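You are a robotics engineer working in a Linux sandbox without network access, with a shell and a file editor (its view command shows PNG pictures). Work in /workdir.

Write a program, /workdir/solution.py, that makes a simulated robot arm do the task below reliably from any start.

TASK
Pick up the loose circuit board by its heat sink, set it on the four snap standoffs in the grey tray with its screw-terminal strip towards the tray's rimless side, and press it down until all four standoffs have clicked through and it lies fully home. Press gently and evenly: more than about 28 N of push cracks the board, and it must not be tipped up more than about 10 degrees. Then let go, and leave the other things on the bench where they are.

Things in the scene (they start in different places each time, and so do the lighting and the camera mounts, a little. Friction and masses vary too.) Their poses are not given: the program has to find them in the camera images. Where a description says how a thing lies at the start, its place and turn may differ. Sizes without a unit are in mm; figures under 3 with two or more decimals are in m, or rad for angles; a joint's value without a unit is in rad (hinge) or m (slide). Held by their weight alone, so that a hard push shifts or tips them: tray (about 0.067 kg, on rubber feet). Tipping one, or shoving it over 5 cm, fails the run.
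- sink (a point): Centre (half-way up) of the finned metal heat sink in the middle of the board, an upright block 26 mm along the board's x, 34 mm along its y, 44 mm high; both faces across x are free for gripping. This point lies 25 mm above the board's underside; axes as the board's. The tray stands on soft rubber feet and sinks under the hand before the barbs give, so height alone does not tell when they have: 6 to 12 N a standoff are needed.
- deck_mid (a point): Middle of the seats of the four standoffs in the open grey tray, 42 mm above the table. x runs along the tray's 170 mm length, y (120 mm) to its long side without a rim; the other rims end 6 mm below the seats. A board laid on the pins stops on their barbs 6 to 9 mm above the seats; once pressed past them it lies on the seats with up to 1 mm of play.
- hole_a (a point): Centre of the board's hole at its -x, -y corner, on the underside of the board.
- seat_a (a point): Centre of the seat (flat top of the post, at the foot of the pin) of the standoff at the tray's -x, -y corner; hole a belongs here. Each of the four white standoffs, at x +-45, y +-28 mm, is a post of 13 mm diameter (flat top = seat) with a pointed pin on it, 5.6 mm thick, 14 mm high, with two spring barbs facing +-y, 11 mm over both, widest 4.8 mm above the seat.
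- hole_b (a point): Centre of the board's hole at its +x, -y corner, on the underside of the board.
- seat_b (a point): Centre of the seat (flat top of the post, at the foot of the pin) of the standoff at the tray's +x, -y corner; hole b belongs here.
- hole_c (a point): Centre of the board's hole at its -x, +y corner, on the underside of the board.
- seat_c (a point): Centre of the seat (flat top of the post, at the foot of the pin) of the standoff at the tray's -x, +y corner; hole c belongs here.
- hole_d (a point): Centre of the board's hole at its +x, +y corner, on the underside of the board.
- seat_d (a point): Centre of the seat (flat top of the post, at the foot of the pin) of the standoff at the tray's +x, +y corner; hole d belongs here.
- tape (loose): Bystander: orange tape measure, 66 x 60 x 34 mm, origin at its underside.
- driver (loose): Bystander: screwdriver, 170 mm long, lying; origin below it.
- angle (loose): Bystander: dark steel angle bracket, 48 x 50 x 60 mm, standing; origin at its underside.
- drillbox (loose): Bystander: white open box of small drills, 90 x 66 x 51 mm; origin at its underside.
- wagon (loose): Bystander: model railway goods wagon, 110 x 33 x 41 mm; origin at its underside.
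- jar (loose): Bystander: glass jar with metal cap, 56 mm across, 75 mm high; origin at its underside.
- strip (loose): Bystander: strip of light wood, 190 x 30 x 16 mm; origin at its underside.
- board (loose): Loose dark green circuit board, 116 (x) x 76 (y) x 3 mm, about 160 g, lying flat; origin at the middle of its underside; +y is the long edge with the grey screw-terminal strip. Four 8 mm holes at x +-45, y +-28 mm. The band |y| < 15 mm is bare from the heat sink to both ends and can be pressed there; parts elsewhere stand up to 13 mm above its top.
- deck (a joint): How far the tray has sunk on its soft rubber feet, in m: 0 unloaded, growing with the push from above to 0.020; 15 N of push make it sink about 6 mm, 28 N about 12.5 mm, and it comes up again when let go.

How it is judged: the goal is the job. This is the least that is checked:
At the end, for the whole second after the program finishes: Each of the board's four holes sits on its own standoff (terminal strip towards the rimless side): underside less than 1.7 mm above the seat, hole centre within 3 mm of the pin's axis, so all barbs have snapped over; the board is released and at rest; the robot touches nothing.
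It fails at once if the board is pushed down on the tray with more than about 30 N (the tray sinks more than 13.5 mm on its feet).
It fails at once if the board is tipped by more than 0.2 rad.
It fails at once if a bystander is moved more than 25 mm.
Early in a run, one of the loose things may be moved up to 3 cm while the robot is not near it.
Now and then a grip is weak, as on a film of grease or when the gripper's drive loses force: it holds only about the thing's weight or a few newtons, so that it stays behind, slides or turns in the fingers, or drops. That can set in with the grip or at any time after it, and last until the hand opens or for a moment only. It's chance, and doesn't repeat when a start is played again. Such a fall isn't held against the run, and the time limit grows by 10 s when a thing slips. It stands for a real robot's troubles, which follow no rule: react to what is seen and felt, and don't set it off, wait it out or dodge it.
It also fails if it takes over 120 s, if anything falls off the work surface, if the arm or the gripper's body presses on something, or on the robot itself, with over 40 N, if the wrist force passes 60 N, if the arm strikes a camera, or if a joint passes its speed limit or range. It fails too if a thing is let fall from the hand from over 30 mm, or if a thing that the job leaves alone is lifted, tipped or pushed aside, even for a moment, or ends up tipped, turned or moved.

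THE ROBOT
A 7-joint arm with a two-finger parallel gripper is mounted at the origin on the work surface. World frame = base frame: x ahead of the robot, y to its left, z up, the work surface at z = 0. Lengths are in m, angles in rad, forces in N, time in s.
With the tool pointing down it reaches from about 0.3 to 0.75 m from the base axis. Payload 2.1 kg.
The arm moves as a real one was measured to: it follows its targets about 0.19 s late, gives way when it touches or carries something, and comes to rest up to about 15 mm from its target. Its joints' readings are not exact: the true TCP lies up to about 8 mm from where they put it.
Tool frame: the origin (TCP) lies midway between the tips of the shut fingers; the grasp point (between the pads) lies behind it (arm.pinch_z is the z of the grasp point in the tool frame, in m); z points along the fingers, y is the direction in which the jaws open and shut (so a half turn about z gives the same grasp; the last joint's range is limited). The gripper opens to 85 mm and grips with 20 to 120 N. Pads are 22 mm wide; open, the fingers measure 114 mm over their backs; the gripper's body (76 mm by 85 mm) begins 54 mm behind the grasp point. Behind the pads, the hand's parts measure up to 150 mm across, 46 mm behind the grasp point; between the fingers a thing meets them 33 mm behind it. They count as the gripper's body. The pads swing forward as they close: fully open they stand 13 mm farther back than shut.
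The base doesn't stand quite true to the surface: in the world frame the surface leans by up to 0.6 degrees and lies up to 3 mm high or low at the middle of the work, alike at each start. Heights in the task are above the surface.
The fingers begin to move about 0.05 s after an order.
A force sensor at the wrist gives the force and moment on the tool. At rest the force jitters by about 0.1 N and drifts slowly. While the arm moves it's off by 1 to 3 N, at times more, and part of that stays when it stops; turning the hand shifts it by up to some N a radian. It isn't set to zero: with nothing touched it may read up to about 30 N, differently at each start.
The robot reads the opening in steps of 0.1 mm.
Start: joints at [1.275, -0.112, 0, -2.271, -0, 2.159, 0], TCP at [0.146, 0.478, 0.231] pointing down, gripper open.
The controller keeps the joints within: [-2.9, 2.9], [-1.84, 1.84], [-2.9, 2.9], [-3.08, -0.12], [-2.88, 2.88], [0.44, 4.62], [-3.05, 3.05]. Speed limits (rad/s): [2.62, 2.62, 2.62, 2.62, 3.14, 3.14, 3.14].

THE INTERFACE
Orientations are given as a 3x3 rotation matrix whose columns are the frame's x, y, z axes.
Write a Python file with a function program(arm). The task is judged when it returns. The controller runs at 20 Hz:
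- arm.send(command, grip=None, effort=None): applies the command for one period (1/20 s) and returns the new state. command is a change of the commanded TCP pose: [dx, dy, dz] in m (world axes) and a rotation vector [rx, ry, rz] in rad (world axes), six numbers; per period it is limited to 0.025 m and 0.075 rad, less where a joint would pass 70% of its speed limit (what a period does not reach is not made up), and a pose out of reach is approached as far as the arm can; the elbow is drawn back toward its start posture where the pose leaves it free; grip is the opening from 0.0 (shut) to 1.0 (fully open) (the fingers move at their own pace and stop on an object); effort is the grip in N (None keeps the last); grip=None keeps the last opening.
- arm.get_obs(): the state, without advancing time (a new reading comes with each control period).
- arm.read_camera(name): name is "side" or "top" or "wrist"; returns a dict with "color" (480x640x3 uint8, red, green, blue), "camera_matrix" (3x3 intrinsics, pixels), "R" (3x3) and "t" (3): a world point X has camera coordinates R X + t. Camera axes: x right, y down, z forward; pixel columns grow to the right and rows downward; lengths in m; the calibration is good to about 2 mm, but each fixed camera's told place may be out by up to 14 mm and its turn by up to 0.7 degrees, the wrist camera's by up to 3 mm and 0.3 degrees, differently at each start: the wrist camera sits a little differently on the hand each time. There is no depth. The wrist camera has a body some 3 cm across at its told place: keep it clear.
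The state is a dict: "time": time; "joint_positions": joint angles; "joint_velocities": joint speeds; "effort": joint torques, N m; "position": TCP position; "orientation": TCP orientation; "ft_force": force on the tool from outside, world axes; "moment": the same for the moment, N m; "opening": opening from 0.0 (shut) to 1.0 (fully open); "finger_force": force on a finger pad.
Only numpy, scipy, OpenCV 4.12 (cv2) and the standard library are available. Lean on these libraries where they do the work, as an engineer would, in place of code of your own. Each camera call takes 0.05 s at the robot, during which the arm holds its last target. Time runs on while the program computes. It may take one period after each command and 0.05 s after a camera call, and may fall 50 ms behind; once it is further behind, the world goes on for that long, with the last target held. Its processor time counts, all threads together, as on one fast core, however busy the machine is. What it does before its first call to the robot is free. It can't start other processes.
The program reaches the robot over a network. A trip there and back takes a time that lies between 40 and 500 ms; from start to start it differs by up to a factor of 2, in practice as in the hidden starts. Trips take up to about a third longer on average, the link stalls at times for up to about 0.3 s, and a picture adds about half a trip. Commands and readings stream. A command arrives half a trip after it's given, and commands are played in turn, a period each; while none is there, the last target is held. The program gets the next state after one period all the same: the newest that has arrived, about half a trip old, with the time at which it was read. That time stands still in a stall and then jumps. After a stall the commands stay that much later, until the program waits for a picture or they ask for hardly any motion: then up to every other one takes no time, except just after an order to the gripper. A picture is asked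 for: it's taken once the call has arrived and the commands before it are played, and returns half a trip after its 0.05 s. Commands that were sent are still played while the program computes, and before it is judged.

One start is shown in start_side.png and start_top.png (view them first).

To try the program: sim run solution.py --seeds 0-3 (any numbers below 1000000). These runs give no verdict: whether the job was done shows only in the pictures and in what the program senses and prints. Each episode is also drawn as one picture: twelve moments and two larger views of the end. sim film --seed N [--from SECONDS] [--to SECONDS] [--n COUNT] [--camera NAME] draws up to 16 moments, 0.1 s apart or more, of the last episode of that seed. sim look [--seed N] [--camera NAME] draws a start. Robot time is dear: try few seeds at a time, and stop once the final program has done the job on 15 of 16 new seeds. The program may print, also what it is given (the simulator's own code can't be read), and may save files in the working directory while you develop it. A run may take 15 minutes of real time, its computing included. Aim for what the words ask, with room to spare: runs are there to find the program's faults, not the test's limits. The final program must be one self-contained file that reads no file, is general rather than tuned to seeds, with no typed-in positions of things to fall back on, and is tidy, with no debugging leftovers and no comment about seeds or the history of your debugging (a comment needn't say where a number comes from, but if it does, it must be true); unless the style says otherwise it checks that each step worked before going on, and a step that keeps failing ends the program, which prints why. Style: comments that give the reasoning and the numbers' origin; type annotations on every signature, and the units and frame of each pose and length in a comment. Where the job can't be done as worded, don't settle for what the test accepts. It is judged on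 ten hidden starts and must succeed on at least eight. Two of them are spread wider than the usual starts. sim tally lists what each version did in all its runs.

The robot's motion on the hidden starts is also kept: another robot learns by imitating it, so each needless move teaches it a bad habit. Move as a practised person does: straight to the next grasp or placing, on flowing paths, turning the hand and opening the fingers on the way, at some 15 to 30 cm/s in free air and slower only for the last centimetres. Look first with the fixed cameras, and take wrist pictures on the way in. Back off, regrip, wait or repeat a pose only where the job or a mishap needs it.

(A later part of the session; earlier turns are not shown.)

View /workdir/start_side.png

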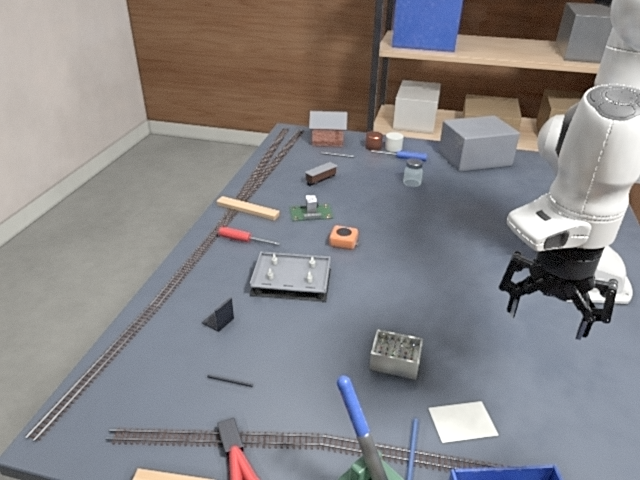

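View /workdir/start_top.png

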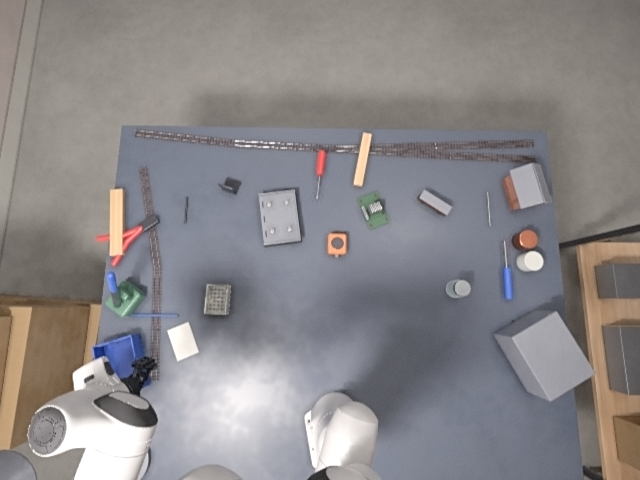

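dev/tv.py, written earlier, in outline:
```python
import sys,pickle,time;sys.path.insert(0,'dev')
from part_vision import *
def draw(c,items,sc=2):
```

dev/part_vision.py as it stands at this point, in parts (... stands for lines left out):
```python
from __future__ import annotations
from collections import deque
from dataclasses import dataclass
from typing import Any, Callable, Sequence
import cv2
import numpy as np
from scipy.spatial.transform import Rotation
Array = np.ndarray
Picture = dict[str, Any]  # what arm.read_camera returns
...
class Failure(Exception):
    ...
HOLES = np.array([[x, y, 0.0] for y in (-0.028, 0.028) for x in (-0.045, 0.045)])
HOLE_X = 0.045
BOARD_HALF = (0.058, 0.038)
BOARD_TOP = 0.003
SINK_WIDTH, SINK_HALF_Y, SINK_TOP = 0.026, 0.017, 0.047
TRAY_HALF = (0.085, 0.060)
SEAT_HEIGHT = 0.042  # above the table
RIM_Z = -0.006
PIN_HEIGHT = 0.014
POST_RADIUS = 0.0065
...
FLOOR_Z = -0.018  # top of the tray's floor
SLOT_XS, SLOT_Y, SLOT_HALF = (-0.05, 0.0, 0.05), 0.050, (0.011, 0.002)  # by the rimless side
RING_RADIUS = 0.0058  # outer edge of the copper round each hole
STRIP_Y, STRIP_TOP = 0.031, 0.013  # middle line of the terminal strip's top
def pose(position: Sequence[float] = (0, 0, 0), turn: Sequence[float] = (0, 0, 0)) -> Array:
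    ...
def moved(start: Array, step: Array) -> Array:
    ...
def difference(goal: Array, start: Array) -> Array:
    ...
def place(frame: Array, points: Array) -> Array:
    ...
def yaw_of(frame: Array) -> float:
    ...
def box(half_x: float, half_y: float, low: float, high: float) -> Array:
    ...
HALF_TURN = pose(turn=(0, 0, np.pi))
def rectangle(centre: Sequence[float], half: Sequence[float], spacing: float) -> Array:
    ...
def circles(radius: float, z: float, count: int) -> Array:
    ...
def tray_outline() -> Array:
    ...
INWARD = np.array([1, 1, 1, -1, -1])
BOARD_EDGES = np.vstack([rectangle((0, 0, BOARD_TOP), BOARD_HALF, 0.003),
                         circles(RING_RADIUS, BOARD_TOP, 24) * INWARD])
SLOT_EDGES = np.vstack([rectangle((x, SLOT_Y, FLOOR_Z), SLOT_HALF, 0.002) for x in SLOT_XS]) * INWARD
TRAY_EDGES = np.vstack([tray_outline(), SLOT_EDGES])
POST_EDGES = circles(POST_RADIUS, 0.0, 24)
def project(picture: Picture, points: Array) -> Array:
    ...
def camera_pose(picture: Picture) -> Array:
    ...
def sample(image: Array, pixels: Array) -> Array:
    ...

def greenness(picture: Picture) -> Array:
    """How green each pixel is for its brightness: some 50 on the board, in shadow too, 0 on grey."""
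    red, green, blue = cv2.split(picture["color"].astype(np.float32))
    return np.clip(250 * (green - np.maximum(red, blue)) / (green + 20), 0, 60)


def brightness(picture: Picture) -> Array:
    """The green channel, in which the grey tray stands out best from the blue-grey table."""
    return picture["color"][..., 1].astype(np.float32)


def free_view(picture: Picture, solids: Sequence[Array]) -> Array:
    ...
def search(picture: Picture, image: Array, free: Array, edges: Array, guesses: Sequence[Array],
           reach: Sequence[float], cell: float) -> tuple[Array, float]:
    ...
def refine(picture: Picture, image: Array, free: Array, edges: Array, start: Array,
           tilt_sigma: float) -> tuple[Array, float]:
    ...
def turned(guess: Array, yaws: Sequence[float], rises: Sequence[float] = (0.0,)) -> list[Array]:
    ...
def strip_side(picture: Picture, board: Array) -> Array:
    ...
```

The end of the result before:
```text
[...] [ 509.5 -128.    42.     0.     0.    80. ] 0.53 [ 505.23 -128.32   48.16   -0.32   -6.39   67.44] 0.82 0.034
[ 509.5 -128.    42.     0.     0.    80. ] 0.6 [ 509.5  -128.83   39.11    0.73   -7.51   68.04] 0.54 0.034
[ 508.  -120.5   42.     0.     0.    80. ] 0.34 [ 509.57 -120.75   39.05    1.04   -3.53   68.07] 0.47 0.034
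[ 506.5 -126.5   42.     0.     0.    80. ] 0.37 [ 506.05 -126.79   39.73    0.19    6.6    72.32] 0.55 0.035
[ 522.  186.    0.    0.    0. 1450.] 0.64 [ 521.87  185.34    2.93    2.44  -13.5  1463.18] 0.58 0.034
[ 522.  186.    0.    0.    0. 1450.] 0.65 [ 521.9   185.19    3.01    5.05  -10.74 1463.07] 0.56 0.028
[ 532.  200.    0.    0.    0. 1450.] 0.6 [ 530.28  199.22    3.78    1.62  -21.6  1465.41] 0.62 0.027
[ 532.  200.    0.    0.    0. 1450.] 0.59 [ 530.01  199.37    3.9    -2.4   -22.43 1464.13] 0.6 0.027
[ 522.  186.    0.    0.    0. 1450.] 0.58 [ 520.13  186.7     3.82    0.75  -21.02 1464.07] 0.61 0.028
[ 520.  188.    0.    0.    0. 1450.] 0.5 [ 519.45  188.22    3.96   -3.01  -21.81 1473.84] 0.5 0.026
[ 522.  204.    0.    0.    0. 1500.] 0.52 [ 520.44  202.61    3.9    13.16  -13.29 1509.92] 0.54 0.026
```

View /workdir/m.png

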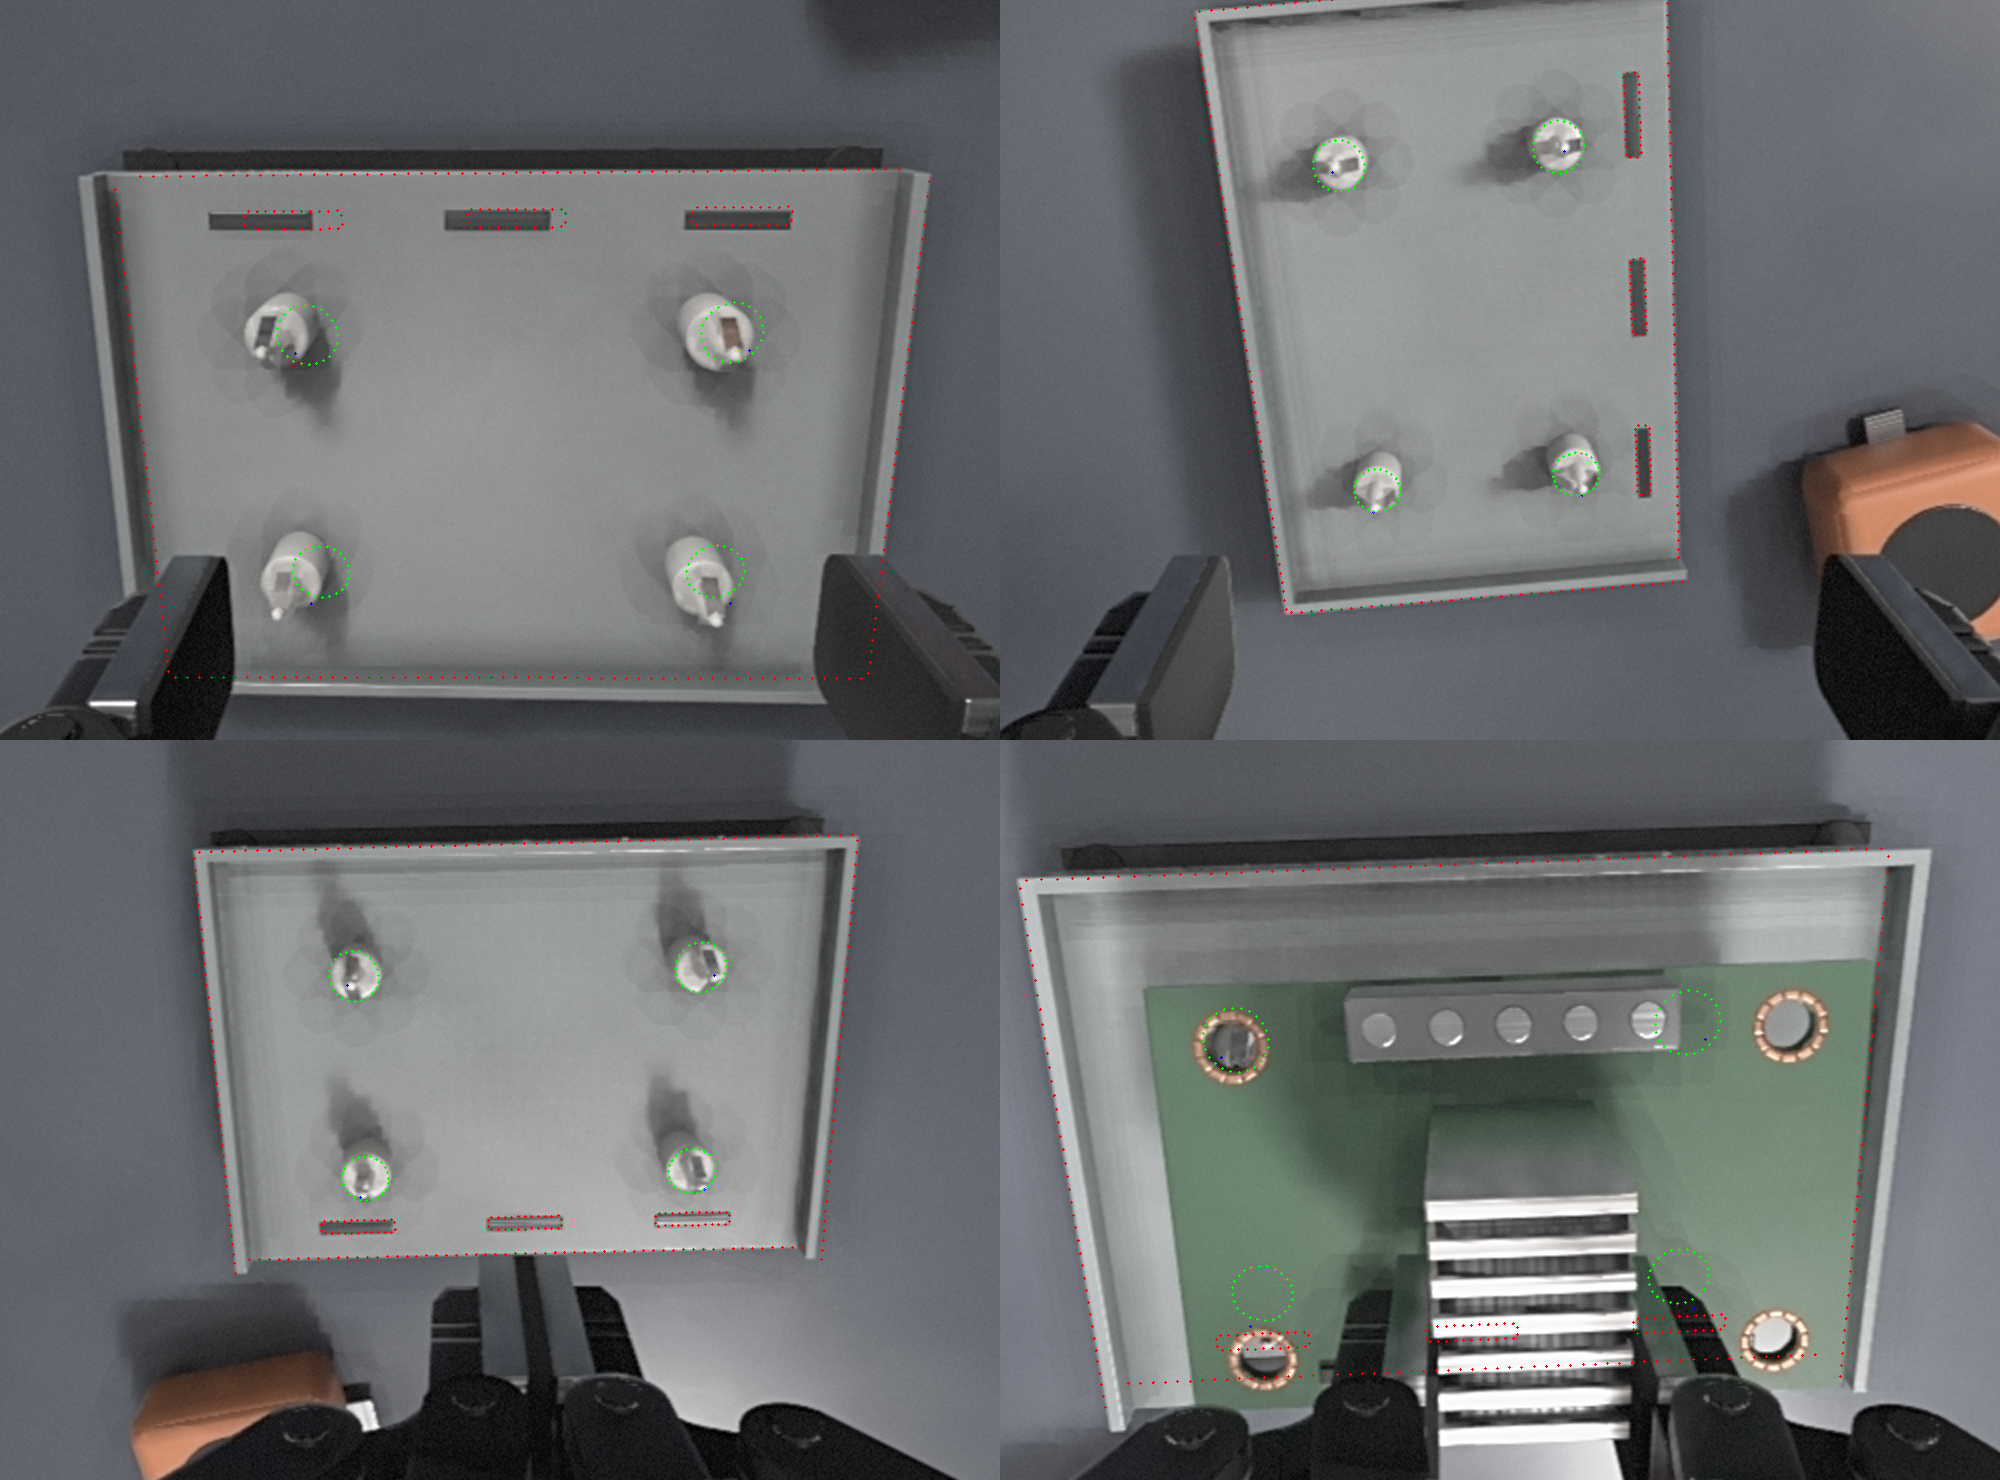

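```bash
cd /workdir; cat > dev/tv2.py <<'E'
from tv import *
P1=pickle.load(open('data/p1.pkl','rb'))['pics'];P2=pickle.load(open('data/p2.pkl','rb'))['pics']
np.set_printoptions(precision=0,suppress=True,linewidth=250)
def prof(c,img,T,E,offs):
    pts=E[:,None,:3]+offs[None,:,None]*np.c_[E[:,3:],np.zeros(len(E))][:,None]
    return np.median(sample(img,project(c,place(T,pts))),0)
offs=np.arange(-16,9)*.00025
print(offs*1e5)
for c in (P1[3],P2[1],P2[4]):
    free=free_view(c,[]);g=pose((.52,.19,0.004),(0,0,1.5)) if c is not P2[4] else camera_pose(c)@np.linalg.inv(camera_pose(P2[2]))@pose((.52,.203,0.004),(0,0,1.5))
    T,s=search(c,greenness(c),free,BOARD_EDGES,turned(g,np.arange(-.2,.21,.05)),(.04,.04),.002)
    T,sh=refine(c,greenness(c),free,BOARD_EDGES,T,.2)
    # ring centres from red channel profile
    print(show(T),sh)
    E=circles(.0058,.003,24)
    print('ring g',prof(c,greenness(c),T,E,offs));print('ring r',prof(c,c['color'][...,0].astype('f4'),T,E,offs))
    E=rectangle((0,0,.003),BOARD_HALF,.003)
    for n in ((1,0),(-1,0),(0,1),(0,-1)):
        e=E[(E[:,3:]==n).all(1)];print(n,prof(c,greenness(c),T,e,offs));print('   b ',prof(c,c['color'][...,2].astype('f4'),T,e,offs))
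ims=[]
for c in P1[5:9]:
    free=free_view(c,[]);g=pose((.505,-.128,.048),(0,0,.067))
    T,sh=refine(c,brightness(c),free,TRAY_EDGES,g,.01);print(show(T),sh)
    E=tray_outline()
    for n in ((1,0),(-1,0),(0,1),(0,-1)):
        e=E[(E[:,3:]==n).all(1)];print(n,prof(c,brightness(c),T,e,offs))
    for n in ((1,0),(-1,0),(0,1),(0,-1)):
        e=SLOT_EDGES[(SLOT_EDGES[:,3:]==n).all(1)];print('slot',n,prof(c,brightness(c),T,e,offs))
    im=draw(c,[(place(T,HOLES+[0,0,.014]),(0,0,255)),(place(T,POST_EDGES[:,:3]),(0,255,0))],6)
    ims.append(np.hstack([im[int(v*6)-150:int(v*6)+150,int(u*6)-150:int(u*6)+150] for u,v in project(c,place(T,HOLES))]))
cv2.imwrite('m.png',np.vstack(ims)[...,::-1])
E
python3 dev/tv2.py
```

View /workdir/m.png

```text
[-400. -375. -350. -325. -300. -275. -250. -225. -200. -175. -150. -125. -100.  -75.  -50.  -25.    0.   25.   50.   75.  100.  125.  150.  175.  200.]
[ 530.  199.    4.   -3.  -23. 1464.] 0.59375
ring g [ 0.  0.  0.  0.  0.  0.  0.  0.  0.  0.  0.  0.  0.  0.  0.  0.  0.  0.  2.  7. 15. 23. 30. 33. 34.]
ring r [ 81.  82.  82.  79.  77.  78.  79.  80.  82.  97. 114. 134. 145. 154. 157. 145. 133. 121. 112. 106. 103. 101.  98.  97.  96.]
(1, 0) [34. 34. 34. 34. 34. 34. 34. 34. 33. 33. 32. 31. 29. 27. 24. 20. 15. 11.  6.  2.  0.  0.  0.  0.  0.]
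   b  [103. 103. 103. 103. 103. 103. 103. 102. 103. 103. 103. 103. 104. 105. 107. 108. 109. 108. 108. 108. 111. 112. 114. 115. 116.]
(-1, 0) [36. 36. 36. 36. 35. 35. 35. 34. 34. 33. 32. 30. 28. 25. 22. 19. 15.  9.  3.  1.  0.  0.  0.  0.  0.]
   b  [ 98.  98.  98.  98.  98.  99.  99.  99. 100. 101. 101. 103. 102.  99.  93.  84.  76.  71.  72.  77.  85.  96. 104. 111. 115.]
(0, 1) [ 2.  4. 13. 23. 30. 30. 31. 30. 30. 29. 28. 26. 24. 22. 19. 16. 11.  5.  2.  0.  0.  0.  0.  0.  0.]
   b  [112. 110. 110. 111. 111. 110. 110. 110. 110. 109. 103.  99.  99.  99.  96.  88.  83.  89.  99. 106. 110. 111. 112. 114. 114.]
(0, -1) [12. 13. 13. 16. 23. 27. 28. 29. 29. 29. 28. 26. 25. 23. 21. 17. 14. 10.  6.  3.  0.  0.  0.  0.  0.]
   b  [ 95.  91.  81.  71.  70.  69.  70.  71.  73.  75.  82.  90.  97.  97.  99. 100. 102. 101. 101. 103. 105. 106. 108. 110. 111.]
[ 519.  188.    4.   -3.  -22. 1474.] 0.5
ring g [ 0.  0.  0.  0.  0.  0.  0.  0.  0.  0.  0.  0.  0.  0.  0.  0.  0.  0.  3. 14. 24. 30. 32. 32. 32.]
ring r [ 83.  82.  82.  80.  79.  75.  62.  61.  67.  84. 105. 126. 141. 149. 148. 137. 126. 120. 112. 106. 102. 100.  98.  97.  96.]
(1, 0) [32. 33. 32. 32. 32. 32. 32. 31. 31. 31. 31. 31. 31. 29. 26. 21. 15.  8.  2.  0.  0.  0.  0.  0.  0.]
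   b  [103. 103. 103. 103. 102. 103. 103. 104. 104. 104. 102. 103. 104. 105. 105. 106. 108. 108. 110. 114. 117. 118. 120. 120. 121.]
(-1, 0) [33. 33. 33. 33. 33. 33. 33. 33. 34. 33. 33. 32. 31. 28. 24. 20. 14.  6.  1.  0.  0.  0.  0.  0.  0.]
   b  [104. 103. 104. 104. 104. 103. 104. 103. 102. 102. 104. 104. 103. 104. 100.  93.  85.  85.  92. 102. 110. 115. 117. 118. 119.]
(0, 1) [ 6.  8. 19. 28. 30. 30. 30. 30. 30. 30. 30. 29. 28. 26. 22. 17. 12.  5.  0.  0.  0.  0.  0.  0.  0.]
   b  [117. 117. 118. 117. 116. 117. 117. 117. 118. 118. 118. 112. 105. 106. 106. 100.  89. 100. 110. 115. 117. 118. 119. 121. 120.]
(0, -1) [2. 2. 3. 6. 6. 5. 4. 4. 5. 4. 2. 2. 2. 1. 0. 0. 0. 0. 0. 0. 0. 0. 0. 0. 0.]
   b  [ 72.  72.  71.  70.  70.  68.  67.  73.  77.  78.  81.  81.  80.  81.  82.  83.  87.  93. 100.  92.  94.  95.  96.  96.  96.]
[ 500. -115.  126.  -15.  -30.  113.] 0.5089285714285714
ring g [ 0.  0.  0.  1.  1.  2.  2.  1.  0.  0.  0.  0.  0.  0.  0.  0.  0.  0.  2. 14. 23. 29. 31. 32. 32.]
ring r [131. 131. 132. 132. 131. 118. 108.  96.  93.  95. 107. 125. 143. 158. 158. 151. 129. 117. 110. 104. 100.  97.  94.  93.  93.]
(1, 0) [35. 34. 34. 34. 34. 34. 34. 34. 34. 35. 35. 34. 32. 30. 27. 22. 16.  8.  2.  0.  0.  0.  0.  0.  0.]
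   b  [ 94.  94.  94.  94.  94.  94.  94.  94.  94.  93.  94.  94.  95.  95.  96.  96.  95. 100. 107. 113. 115. 116. 116. 116. 117.]
(-1, 0) [30. 30. 30. 30. 30. 30. 30. 30. 30. 30. 30. 30. 29. 27. 24. 20. 14.  6.  1.  0.  0.  0.  0.  0.  0.]
   b  [102. 102. 102. 102. 101. 102. 102. 102. 102. 102. 101. 101. 102. 102. 100.  97.  97. 104. 112. 117. 119. 120. 121. 121. 121.]
(0, 1) [ 3.  5. 18. 27. 29. 31. 31. 31. 31. 31. 31. 30. 29. 27. 25. 20. 14.  9.  5.  3.  2.  1.  1.  0.  0.]
   b  [105. 100. 100. 100. 100. 100. 101. 100. 100.  99.  99.  99.  95.  88.  89.  97. 116. 141. 160. 164. 164. 162. 162. 162. 161.]
(0, -1) [0. 0. 0. 0. 0. 0. 0. 0. 0. 0. 0. 0. 0. 0. 0. 0. 0. 0. 0. 0. 0. 0. 0. 0. 0.]
   b  [89. 87. 86. 86. 87. 88. 92. 99. 96. 98. 99. 93. 93. 92. 93. 95. 94. 91. 86. 84. 85. 86. 84. 80. 63.]
[ 505. -129.   48.    5.   -3.   63.] 0.9558823529411765
(1, 0) [ 99. 102. 110. 125. 137. 145. 149. 152. 155. 155. 155. 155. 154. 151. 143. 130. 112.  95.  85.  77.  73.  72.  73.  75.  75.]
(-1, 0) [ 68.  71.  78.  91. 109. 126. 140. 151. 155. 157. 157. 156. 155. 152. 145. 134. 119. 105.  92.  87.  86.  87.  88.  89.  90.]
(0, 1) [148. 148. 148. 148. 149. 148. 149. 148. 148. 149. 150. 151. 153. 157. 163. 161. 145. 119.  85.  60.  49.  43.  42.  44.  45.]
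(0, -1) [117. 120. 124. 132. 147. 160. 161. 158. 157. 157. 157. 157. 155. 149. 143. 129. 112.  91.  71.  62.  59.  58.  58.  59.  60.]
slot (1, 0) [151. 151. 151. 151. 152. 152. 152. 153. 153. 152. 151. 146. 134. 121. 104.  91.  89.  89.  86.  81.  78.  78.  79.  78.  78.]
slot (-1, 0) [149. 149. 150. 150. 150. 149. 150. 151. 151. 151. 151. 150. 151. 150. 150. 141. 128. 110.  88.  73.  74.  75.  76.  74.  76.]
slot (0, 1) [150. 150. 151. 151. 151. 151. 152. 152. 153. 153. 154. 154. 154. 153. 142. 113.  93.  81.  77.  77.  78.  79.  78.  77.  78.]
slot (0, -1) [149. 149. 149. 149. 149. 150. 149. 150. 150. 151. 151. 151. 151. 151. 151. 144. 135. 126. 113.  98.  86.  82.  78.  78.  78.]
[ 505. -128.   48.    5.   -6.   63.] 0.7977941176470589
(1, 0) [ 89.  91.  97. 110. 124. 133. 134. 135. 135. 135. 135. 136. 135. 129. 119. 101.  86.  77.  76.  75.  76.  77.  78.  79.  79.]
(-1, 0) [ 65.  67.  71.  80.  99. 117. 131. 138. 139. 138. 138. 138. 139. 137. 130. 119. 104.  88.  80.  78.  79.  81.  82.  83.  83.]
(0, 1) [134. 134. 134. 134. 135. 135. 135. 135. 135. 136. 136. 137. 138. 140. 145. 151. 140. 113.  75.  52.  40.  40.  41.  42.  43.]
(0, -1) [106. 109. 114. 119. 129. 139. 141. 138. 136. 133. 133. 133. 134. 132. 126. 115.  96.  76.  61.  55.  52.  52.  53.  54.  55.]
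slot (1, 0) [136. 136. 137. 137. 137. 137. 137. 137. 137. 135. 136. 134. 125. 104.  93.  86.  87.  89.  85.  75.  72.  72.  72.  71.  72.]
slot (-1, 0) [134. 134. 134. 134. 134. 134. 134. 134. 135. 134. 135. 132. 132. 133. 133. 129. 116.  94.  75.  70.  70.  72.  68.  66.  69.]
slot (0, 1) [136. 136. 136. 136. 135. 135. 134. 133. 133. 132. 132. 133. 132. 125. 113.  88.  67.  65.  65.  69.  72.  73.  72.  71.  70.]
slot (0, -1) [134. 134. 135. 134. 134. 134. 135. 135. 135. 135. 135. 136. 137. 138. 137. 132. 112.  92.  79.  76.  79.  74.  68.  68.  70.]
[ 504. -128.   49.    3.   -1.   67.] 0.9852941176470589
(1, 0) [102. 111. 124. 137. 147. 153. 157. 160. 161. 161. 160. 159. 156. 151. 141. 128. 110. 100.  93.  91.  91.  91.  92.  93.  94.]
(-1, 0) [ 89.  88.  85.  82.  91. 114. 137. 152. 157. 159. 158. 159. 160. 160. 157. 144. 122.  93.  81.  81.  84.  86.  89.  90.  91.]
(0, 1) [152. 152. 152. 152. 153. 153. 153. 153. 154. 154. 155. 156. 156. 156. 153. 143. 129. 113.  99.  90.  86.  87.  87.  88.  88.]
(0, -1) [120. 121. 125. 132. 139. 148. 153. 157. 160. 160. 160. 160. 160. 157. 150. 137. 117.  97.  78.  63.  56.  55.  56.  58.  59.]
slot (1, 0) [154. 153. 154. 153. 153. 153. 153. 153. 153. 154. 154. 154. 153. 154. 153. 145. 134. 113.  93.  86.  87.  86.  79.  78.  78.]
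slot (-1, 0) [150. 151. 151. 152. 153. 153. 153. 153. 153. 152. 150. 146. 139. 125. 103.  82.  75.  72.  70.  70.  71.  73.  74.  75.  75.]
slot (0, 1) [148. 148. 149. 149. 149. 150. 150. 150. 151. 152. 152. 152. 152. 149. 141. 128. 111.  94.  85.  77.  75.  76.  78.  78.  79.]
slot (0, -1) [152. 153. 152. 152. 152. 152. 152. 153. 153. 154. 154. 155. 155. 152. 146. 133. 118.  99.  87.  81.  78.  78.  79.  79.  79.]
[ 503. -129.   49.    6.   10.   72.] 0.8602941176470589
(1, 0) [105. 112. 123. 135. 146. 154. 157. 158. 158. 158. 158. 158. 157. 151. 139. 124. 104.  85.  73.  68.  69.  70.  72.  74.  75.]
(-1, 0) [100. 116. 131. 142. 154. 156. 158. 157. 155. 153. 150. 146. 132. 118. 109. 102.  98.  97.  94.  91.  92.  92.  92.  92.  93.]
(0, 1) [164. 164. 164. 164. 164. 164. 164. 165. 165. 166. 166. 168. 170. 169. 168. 162. 147. 131. 115. 105. 100.  98.  97.  98.  99.]
(0, -1) [131. 133. 137. 144. 150. 153. 157. 157. 155. 153. 152. 153. 154. 154. 153. 142. 119.  94.  76.  60.  47.  37.  32.  29.  30.]
slot (1, 0) [174. 174. 173. 172. 173. 172. 173. 173. 173. 174. 174. 174. 172. 164. 156. 150. 141. 134. 131. 135. 133. 129. 127. 126. 126.]
slot (-1, 0) [161. 161. 161. 161. 161. 162. 162. 163. 164. 164. 164. 162. 161. 147. 133. 122. 113. 106. 104. 107. 110. 111. 112. 113. 114.]
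slot (0, 1) [163. 163. 163. 164. 166. 166. 166. 166. 166. 166. 166. 164. 164. 163. 160. 154. 138. 120. 104.  99. 114. 131. 133. 129. 125.]
slot (0, -1) [170. 170. 171. 171. 171. 170. 170. 171. 171. 171. 170. 169. 166. 157. 144. 136. 130. 123. 114. 112. 117. 126. 133. 133. 125.]
```

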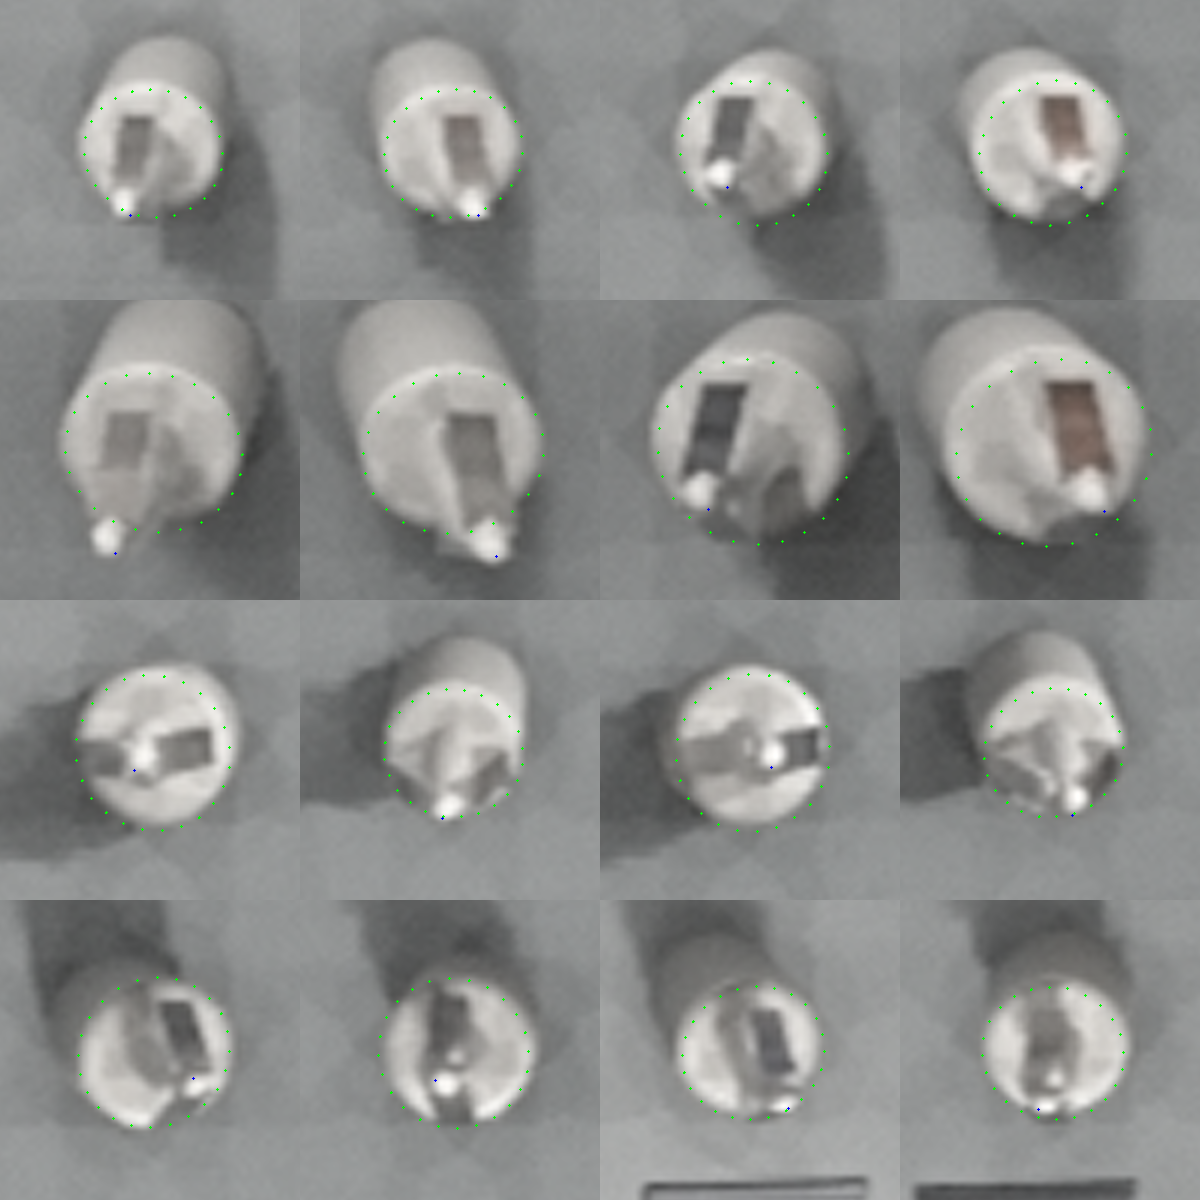

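```bash
cd /workdir; cat > dev/tv3.py <<'E'
from tv import *
P1=pickle.load(open('data/p1.pkl','rb'))['pics'];P2=pickle.load(open('data/p2.pkl','rb'))['pics']
tips=np.array([[(123,203),(470,205),(720,173),(1073,172)],[(105,537),(489,540),(697,491),(1087,491)],[(143,753),(448,804),(772,752),(1074,797)],[(198,1084),(443,1083),(783,1104),(1046,1107)]],float)
g=pose((.505,-.128,.048),(0,0,.067));obs=[]
for r,c in enumerate(P1[5:9]):
    T,sh=refine(c,brightness(c),free_view(c,[]),TRAY_EDGES,g,.01)
    o=[]
    for k,(u,v) in enumerate(project(c,place(T,HOLES))):
        o.append(((tips[r,k]-[300*k,300*r]+[int(u*6)-150,int(v*6)-150])+.5)/6-.5)
    obs.append(np.array(o))
def bp(c,T,uv,z):
    C=np.linalg.inv(T)@camera_pose(c);r=np.c_[uv,np.ones(len(uv))]@np.linalg.inv(c['camera_matrix']).T@C[:3,:3].T
    return C[:3,3]+r*(z-C[2,3])/r[:,2:]
for bias,fz,sy in ((0,-.018,.05),(.0003,-.018,.05),(0,-.016,.05),(0,-.02,.05),(.0003,-.016,.05),(.0003,-.02,.05)):
  E=rectangle((0,0,RIM_Z),np.array(TRAY_HALF)+bias,.003);E[E[:,4]>0,2]=fz
  S=SLOT_EDGES.copy();S[:,2]=fz
  print(bias,fz)
  for E in (E,np.vstack([E,S])):
   for r,c in enumerate(P1[5:9]):
    T,sh=refine(c,brightness(c),free_view(c,[]),E,g,.1)
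    print('  ',show(T),round(sh,2),((bp(c,T,obs[r],.0132)-HOLES)[:,:2]*1e3).ravel())
E
python3 dev/tv3.py
```

```text
0 -0.018
   [ 504.59 -128.46   48.03   17.23  -19.36   66.15] 0.97 [-0.2  -0.03 -0.27  0.03 -0.22  0.11  0.08  0.13]
   [ 504.42 -127.54   47.94   15.12  -18.41   67.16] 0.85 [-0.42  0.14 -0.16  0.29 -0.39  0.18 -0.34  0.16]
   [ 504.02 -127.23   49.41   -0.44  -12.86   65.6 ] 0.99 [-1.31  0.37 -1.08  0.2  -1.18 -0.25 -1.29 -0.03]
   [ 502.39 -128.93   48.87   24.35   21.57   64.87] 0.94 [-0.29  1.    0.23  1.12  0.45  0.37 -0.34  0.54]
   [ 504.62 -128.93   47.97   17.28   -9.43   66.35] 0.96 [-0.27  0.43 -0.22  0.48 -0.17  0.76  0.04  0.77]
   [ 504.48 -127.89   47.88   14.01  -12.36   66.47] 0.82 [-0.49  0.44 -0.12  0.59 -0.41  0.62 -0.42  0.63]
   [ 503.96 -127.47   49.25    5.04   -4.37   66.42] 0.99 [-1.13  0.67 -0.89  0.49 -1.    0.15 -1.27  0.24]
   [ 502.24 -128.94   48.97   29.52   20.67   64.67] 0.91 [-0.1   1.    0.42  1.06  0.62  0.41 -0.16  0.42]
0.0003 -0.018
   [ 504.63 -128.86   47.01   17.08  -15.99   66.17] 0.97 [-0.41 -0.07 -0.08 -0.02 -0.39  0.36  0.24  0.38]
   [ 504.48 -127.94   47.16   14.63  -15.55   67.  ] 0.85 [-0.65  0.08  0.04  0.21 -0.58  0.42 -0.19  0.4 ]
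   [ 504.2  -127.22   48.22    3.02  -13.66   65.55] 0.99 [-1.33  0.19 -0.76  0.07 -1.2  -0.12 -0.95  0.08]
   [ 502.31 -128.58   47.85   24.6    17.68   64.78] 0.96 [-0.46  0.75  0.4   0.88  0.22  0.41 -0.16  0.59]
   [ 504.64 -129.2    46.99   17.43   -8.37   66.57] 0.97 [-0.46  0.28 -0.04  0.32 -0.34  0.86  0.22  0.85]
   [ 504.49 -128.18   47.14   14.47  -11.24   66.97] 0.83 [-0.68  0.29  0.08  0.42 -0.56  0.74 -0.21  0.72]
   [ 504.19 -127.24   48.25    3.98  -10.47   66.72] 0.98 [-1.32  0.29 -0.75  0.07 -1.15 -0.02 -0.96  0.06]
   [ 502.14 -128.59   48.06   30.41   18.     64.52] 0.92 [-0.23  0.76  0.6   0.82  0.44  0.43  0.04  0.42]
0 -0.016
   [ 504.57 -128.31   48.07   17.35  -21.93   66.16] 0.97 [-0.17 -0.16 -0.29 -0.09 -0.22 -0.07  0.08 -0.05]
   [ 504.4  -127.36   48.     15.5   -21.06   67.3 ] 0.85 [-0.38 -0.   -0.19  0.15 -0.38 -0.04 -0.33 -0.06]
   [ 503.9  -127.41   48.78    7.6   -15.77   65.52] 0.99 [-0.99  0.37 -0.76  0.3  -0.86 -0.01 -0.9   0.14]
   [ 502.39 -128.83   48.44   24.88    3.31   64.65] 0.99 [-0.26  0.65  0.24  0.78  0.19  0.4  -0.25  0.58]
   [ 504.58 -128.76   48.05   17.94  -12.19   66.57] 0.98 [-0.22  0.28 -0.23  0.34 -0.14  0.56  0.08  0.56]
   [ 504.44 -127.69   47.96   14.71  -15.12   66.87] 0.85 [-0.44  0.29 -0.14  0.44 -0.38  0.39 -0.39  0.39]
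   [ 503.87 -127.53   48.64   10.58  -11.72   66.18] 0.99 [-0.89  0.53 -0.64  0.44 -0.75  0.21 -0.85  0.27]
   [ 502.25 -128.85   48.52   29.51    2.08   64.64] 0.95 [-0.09  0.65  0.41  0.72  0.35  0.46 -0.07  0.47]
0 -0.02
   [ 504.6  -128.61   47.97   17.1   -16.87   66.16] 0.97 [-0.23  0.1  -0.26  0.16 -0.22  0.3   0.07  0.32]
   [ 504.45 -127.73   47.88   14.61  -15.74   66.96] 0.85 [-0.47  0.29 -0.13  0.43 -0.41  0.4  -0.36  0.39]
   [ 504.13 -127.03   50.01   -8.66  -10.67   66.03] 0.99 [-1.64  0.33 -1.42  0.04 -1.5  -0.51 -1.65 -0.25]
   [ 502.38 -129.05   49.34   23.76   38.83   65.06] 0.86 [-0.28  1.34  0.23  1.45  0.72  0.35 -0.43  0.52]
   [ 504.64 -129.05   47.9    16.85   -7.71   66.17] 0.93 [-0.31  0.53 -0.22  0.57 -0.2   0.9   0.02  0.92]
   [ 504.49 -128.03   47.82   13.75  -10.56   66.43] 0.79 [-0.53  0.54 -0.09  0.69 -0.42  0.78 -0.42  0.8 ]
   [ 503.97 -127.89   49.78    9.81   19.45   65.7 ] 0.93 [-1.01  1.32 -0.84  1.26 -1.03  0.75 -1.86  0.87]
   [ 502.24 -129.07   49.49   29.07   38.13   64.79] 0.85 [-0.1   1.33  0.39  1.39  0.89  0.37 -0.26  0.38]
0.0003 -0.016
   [ 504.61 -128.71   47.06   17.13  -18.61   66.15] 0.97 [-0.38 -0.2  -0.1  -0.14 -0.4   0.17  0.24  0.19]
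   [ 504.45 -127.75   47.23   15.1   -18.16   67.18] 0.85 [-0.61 -0.07  0.01  0.08 -0.57  0.19 -0.17  0.17]
   [ 504.1  -127.39   47.58   10.77  -16.76   65.52] 0.99 [-1.03  0.19 -0.44  0.15 -0.9   0.11 -0.56  0.23]
   [ 502.32 -128.49   47.42   24.68   -0.28   64.7 ] 0.99 [-0.44  0.41  0.4   0.55 -0.04  0.46 -0.07  0.64]
   [ 504.61 -128.99   47.08   17.83  -11.82   66.62] 0.97 [-0.41  0.1  -0.06  0.14 -0.32  0.6   0.25  0.59]
   [ 504.46 -127.94   47.22   15.07  -14.52   67.28] 0.84 [-0.63  0.11  0.04  0.24 -0.54  0.46 -0.19  0.43]
   [ 504.09 -127.39   47.64   11.22  -14.67   66.16] 1.0 [-1.02  0.25 -0.45  0.16 -0.87  0.16 -0.59  0.22]
   [ 502.15 -128.5    47.59   30.33   -0.26   64.49] 0.94 [-0.22  0.42  0.6   0.49  0.17  0.49  0.12  0.48]
0.0003 -0.02
   [ 504.64 -129.02   46.94   16.99  -13.5    66.19] 0.97 [-0.44  0.06 -0.06  0.11 -0.4   0.55  0.23  0.57]
   [ 504.5  -128.14   47.09   14.25  -12.79   66.84] 0.85 [-0.69  0.23  0.08  0.36 -0.59  0.65 -0.2   0.64]
   [ 504.31 -127.04   48.83   -4.98  -11.01   65.82] 0.99 [-1.65  0.17 -1.08 -0.06 -1.52 -0.36 -1.32 -0.11]
   [ 502.3  -128.69   48.3    23.91   35.19   65.02] 0.87 [-0.47  1.09  0.4   1.21  0.48  0.4  -0.24  0.57]
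   [ 504.68 -129.42   46.9    16.95   -5.02   66.45] 0.95 [-0.51  0.46 -0.03  0.49 -0.36  1.11  0.2   1.11]
   [ 504.52 -128.41   47.05   14.1    -7.89   66.73] 0.83 [-0.73  0.46  0.12  0.6  -0.58  1.01 -0.23  1.01]
   [ 504.29 -127.07   48.78   -2.87   -6.28   67.7 ] 0.97 [-1.62  0.32 -1.03 -0.07 -1.41 -0.18 -1.3  -0.13]
   [ 502.15 -128.71   48.58   29.77   35.37   64.66] 0.85 [-0.24  1.09  0.57  1.14  0.71  0.38 -0.08  0.37]
```

```bash
cd /workdir; python3 - <<'E'
s=open('dev/part_vision.py').read()
a=s.index('    """How green each');b=s.index('def brightness')
s=s[:a]+'''    """How green each pixel is: some 45 on the board, near 0 on everything grey, blue or red."""
    red, green, blue = cv2.split(picture["color"].astype(np.float32))
    return np.clip(2 * green - red - blue, -15, 70)


'''+s[b:]
open('dev/part_vision.py','w').write(s)
s=open('dev/tv3.py').read()
s=s[:s.index('for bias,fz')]+'''
for bias,fz,sy in ((0.0001,-.015,.05),(0.0001,-.014,.05),(.0001,-.013,.05),(.0001,-.012,.05)):
  E=rectangle((0,0,RIM_Z),np.array(TRAY_HALF)+bias,.003);E[E[:,4]>0,2]=fz
  S=SLOT_EDGES.copy();S[:,2]=fz
  print(bias,fz)
  for r,c in enumerate(P1[5:9]):
    T,sh=refine(c,brightness(c),free_view(c,[]),E,g,.1)
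    # slot centroids
    cs=[]
    for x in SLOT_XS:
        gx,gy=np.meshgrid(np.arange(-.014,.0141,.0002)+x,np.arange(-.005,.0051,.0002)+.05)
        v=sample(brightness(c),project(c,place(T,np.dstack([gx,gy,gx*0+fz]))));m=v<(v.min()+np.median(v[0]))/2+8
        cs+=[gx[m].mean()*1e3,gy[m].mean()*1e3]
    print('  ',show(T),round(sh,2),((bp(c,T,obs[r],.0132)-HOLES)[:,:2]*1e3).ravel(),np.array(cs))
for rr in (.0058,.0061,.0064):
  for c in P1[:4]+P2[:3]:
    free=free_view(c,[]);E=np.vstack([rectangle((0, 0, BOARD_TOP), BOARD_HALF, 0.003),circles(rr, BOARD_TOP, 24) * INWARD])
    T,s=search(c,greenness(c),free,E,turned(pose((.52,.19,0),(0,0,1.5)),np.arange(-.2,.21,.05)),(.04,.04),.002)
    T2,sh=refine(c,greenness(c),free,E,T,.2);T3,sh3=refine(c,greenness(c),free,E[-96:],T2,.2)
    print(rr,round(s,2),show(T2),round(sh,2),show(T3),round(sh3,2))
'''
open('dev/tv3.py','w').write(s)
E
python3 dev/tv3.py
```

```text
0.0001 -0.015
   [ 504.58 -128.38   47.76   17.3   -22.01   66.16] 0.97 [-0.23 -0.23 -0.23 -0.17 -0.27 -0.08  0.14 -0.05] [-50.29  49.35  -0.05  49.4   50.4   49.57]
   [ 504.41 -127.4    47.78   15.53  -21.34   67.3 ] 0.85 [-0.44 -0.09 -0.14  0.07 -0.44 -0.07 -0.27 -0.09] [-50.42  49.32  -0.08  49.6   50.32  49.52]
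   [ 503.92 -127.49   48.05   12.55  -17.5    65.55] 0.99 [-0.85  0.32 -0.48  0.3  -0.72  0.15 -0.59  0.26] [-50.03  49.81   0.13  49.98  50.29  50.06]
   [ 502.39 -128.69   47.9    23.86   -6.67   64.87] 0.99 [-0.34  0.42  0.25  0.55 -0.03  0.45 -0.17  0.65] [-49.83  48.7    0.85  50.09  50.14  50.16]
0.0001 -0.014
   [ 504.57 -128.31   47.79   17.31  -23.12   66.15] 0.97 [-0.21 -0.29 -0.24 -0.22 -0.27 -0.16  0.14 -0.13] [-50.05  49.39  -0.01  49.43  50.26  49.63]
   [ 504.4  -127.31   47.81   15.59  -22.56   67.32] 0.85 [-0.42 -0.16 -0.15  0.   -0.43 -0.17 -0.27 -0.19] [-50.09  49.37  -0.07  49.64  50.06  49.64]
   [ 503.88 -127.57   47.71   16.23  -19.05   65.6 ] 0.99 [-0.72  0.32 -0.32  0.34 -0.58  0.27 -0.39  0.34] [-50.03  49.83   0.    49.98  49.99  50.01]
   [ 502.44 -128.68   47.72   22.05  -14.91   65.29] 0.99 [-0.39  0.3   0.17  0.42 -0.18  0.49 -0.18  0.72] [-49.44  48.64   0.95  50.02  50.06  50.1 ]
0.0001 -0.013
   [ 504.57 -128.25   47.81   17.34  -24.29   66.13] 0.97 [-0.2  -0.34 -0.25 -0.27 -0.28 -0.24  0.14 -0.21] [-49.9   49.46   0.02  49.5   50.02  49.68]
   [ 504.4  -127.23   47.83   15.59  -23.81   67.29] 0.85 [-0.41 -0.22 -0.17 -0.06 -0.44 -0.27 -0.27 -0.29] [-49.94  49.43  -0.04  49.68  49.88  49.7 ]
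   [ 503.83 -127.67   47.38   20.13  -20.12   65.68] 0.99 [-0.57  0.34 -0.16  0.4  -0.43  0.41 -0.2   0.43] [-50.04  49.85  -0.14  49.97  49.67  49.98]
   [ 502.5  -128.68   47.55   19.87  -23.07   65.79] 0.99 [-0.45  0.19  0.08  0.3  -0.33  0.54 -0.2   0.8 ] [-49.62  48.5    0.94  49.97  50.07  50.05]
0.0001 -0.012
   [ 504.56 -128.19   47.83   17.28  -25.31   66.08] 0.97 [-0.19 -0.39 -0.26 -0.32 -0.28 -0.31  0.14 -0.28] [-49.73  49.49   0.01  49.54  49.88  49.7 ]
   [ 504.39 -127.15   47.86   15.65  -25.04   67.27] 0.85 [-0.39 -0.28 -0.18 -0.12 -0.44 -0.37 -0.26 -0.39] [-49.77  49.43  -0.    49.79  49.65  49.7 ]
   [ 503.78 -127.77   47.04   24.03  -21.03   65.8 ] 0.99 [-0.43  0.37  0.01  0.46 -0.28  0.56 -0.    0.53] [-50.05  49.87  -0.24  49.95  49.36  49.92]
   [ 502.56 -128.68   47.37   17.94  -31.54   66.23] 0.99 [-0.5   0.07 -0.01  0.17 -0.48  0.6  -0.21  0.89] [-49.26  48.43   0.87  49.87  50.02  49.98]
0.0058 0.68 [ 521.39  185.55    4.75  -10.71  -40.73 1460.76] 0.99 [ 520.97  185.52    6.73  -10.29  -33.14 1461.36] 1.0
0.0058 0.68 [ 521.47  185.45    4.75  -11.2   -40.97 1460.97] 0.99 [ 521.1   185.47    6.58  -12.02  -34.68 1460.88] 1.0
0.0058 0.64 [ 530.04  199.46    4.79  -10.39  -33.44 1461.68] 0.94 [ 529.76  199.38    6.37  -11.51  -32.69 1461.77] 0.98
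0.0058 0.62 [ 529.84  199.56    4.67   -9.7   -33.92 1462.27] 0.93 [ 529.56  199.47    6.15   -9.32  -32.33 1462.37] 0.97
0.0058 0.62 [ 519.94  186.89    4.54   -1.4   -33.16 1463.46] 0.97 [ 519.7   186.99    5.87   -5.71  -33.37 1463.37] 1.0
0.0058 0.54 [ 519.35  188.35    4.4    -2.91  -28.81 1474.14] 0.79 [ 519.47  188.32    4.77  -15.11  -24.34 1468.66] 0.85
0.0058 0.57 [ 520.41  203.06    4.41   -6.01  -27.47 1506.79] 0.85 [ 520.26  203.04    5.29   -5.74  -29.22 1507.07] 0.95
0.0061 0.68 [ 521.45  185.56    4.82  -11.15  -34.03 1460.9 ] 0.98 [ 521.4   185.56    5.27   -8.86  -25.31 1461.66] 1.0
0.0061 0.68 [ 521.53  185.46    4.77  -11.06  -34.39 1460.98] 0.99 [ 521.52  185.46    5.06   -8.96  -28.81 1461.41] 1.0
0.0061 0.64 [ 530.13  199.45    4.86  -10.26  -29.74 1462.06] 0.94 [ 530.17  199.43    5.2    -8.07  -28.13 1462.56] 1.0
0.0061 0.62 [ 529.91  199.56    4.78  -10.29  -30.28 1462.27] 0.94 [ 529.95  199.55    5.08   -8.08  -27.86 1462.85] 1.0
0.0061 0.62 [ 520.    186.92    4.65   -4.03  -29.21 1463.3 ] 0.97 [ 520.    186.95    4.97   -6.5   -26.74 1463.11] 1.0
0.0061 0.53 [ 519.4   188.39    4.53   -4.46  -27.98 1474.24] 0.83 [ 519.43  188.4     4.74   -6.87  -26.43 1473.53] 0.92
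0.0061 0.55 [ 520.47  203.07    4.52   -6.59  -27.47 1506.59] 0.87 [ 520.49  203.06    4.71   -5.48  -25.96 1506.74] 1.0
0.0064 0.67 [ 521.48  185.56    4.74  -10.3   -31.43 1461.14] 0.98 [ 521.52  185.57    4.85   -7.68  -22.46 1461.83] 1.0
0.0064 0.68 [ 521.56  185.46    4.69  -10.66  -32.22 1460.99] 0.99 [ 521.62  185.46    4.7    -7.77  -24.61 1461.73] 1.0
0.0064 0.64 [ 530.16  199.46    4.8   -10.26  -29.9  1461.9 ] 0.94 [ 530.32  199.45    4.82   -6.98  -25.38 1463.  ] 1.0
0.0064 0.62 [ 529.94  199.57    4.67   -9.57  -31.   1462.24] 0.94 [ 530.1   199.56    4.7    -6.31  -25.48 1463.37] 1.0
0.0064 0.62 [ 520.02  186.91    4.5    -3.75  -29.78 1463.38] 0.97 [ 520.14  186.94    4.52   -6.76  -24.61 1463.08] 1.0
0.0064 0.51 [ 519.35  188.39    4.41   -3.37  -30.36 1475.2 ] 0.79 [ 519.56  188.34    4.48    5.55  -35.25 1480.01] 0.75
0.0064 0.55 [ 520.44  203.06    4.33   -5.51  -28.04 1506.88] 0.83 [ 520.79  203.03    4.1    -3.94  -24.63 1508.37] 0.9
```

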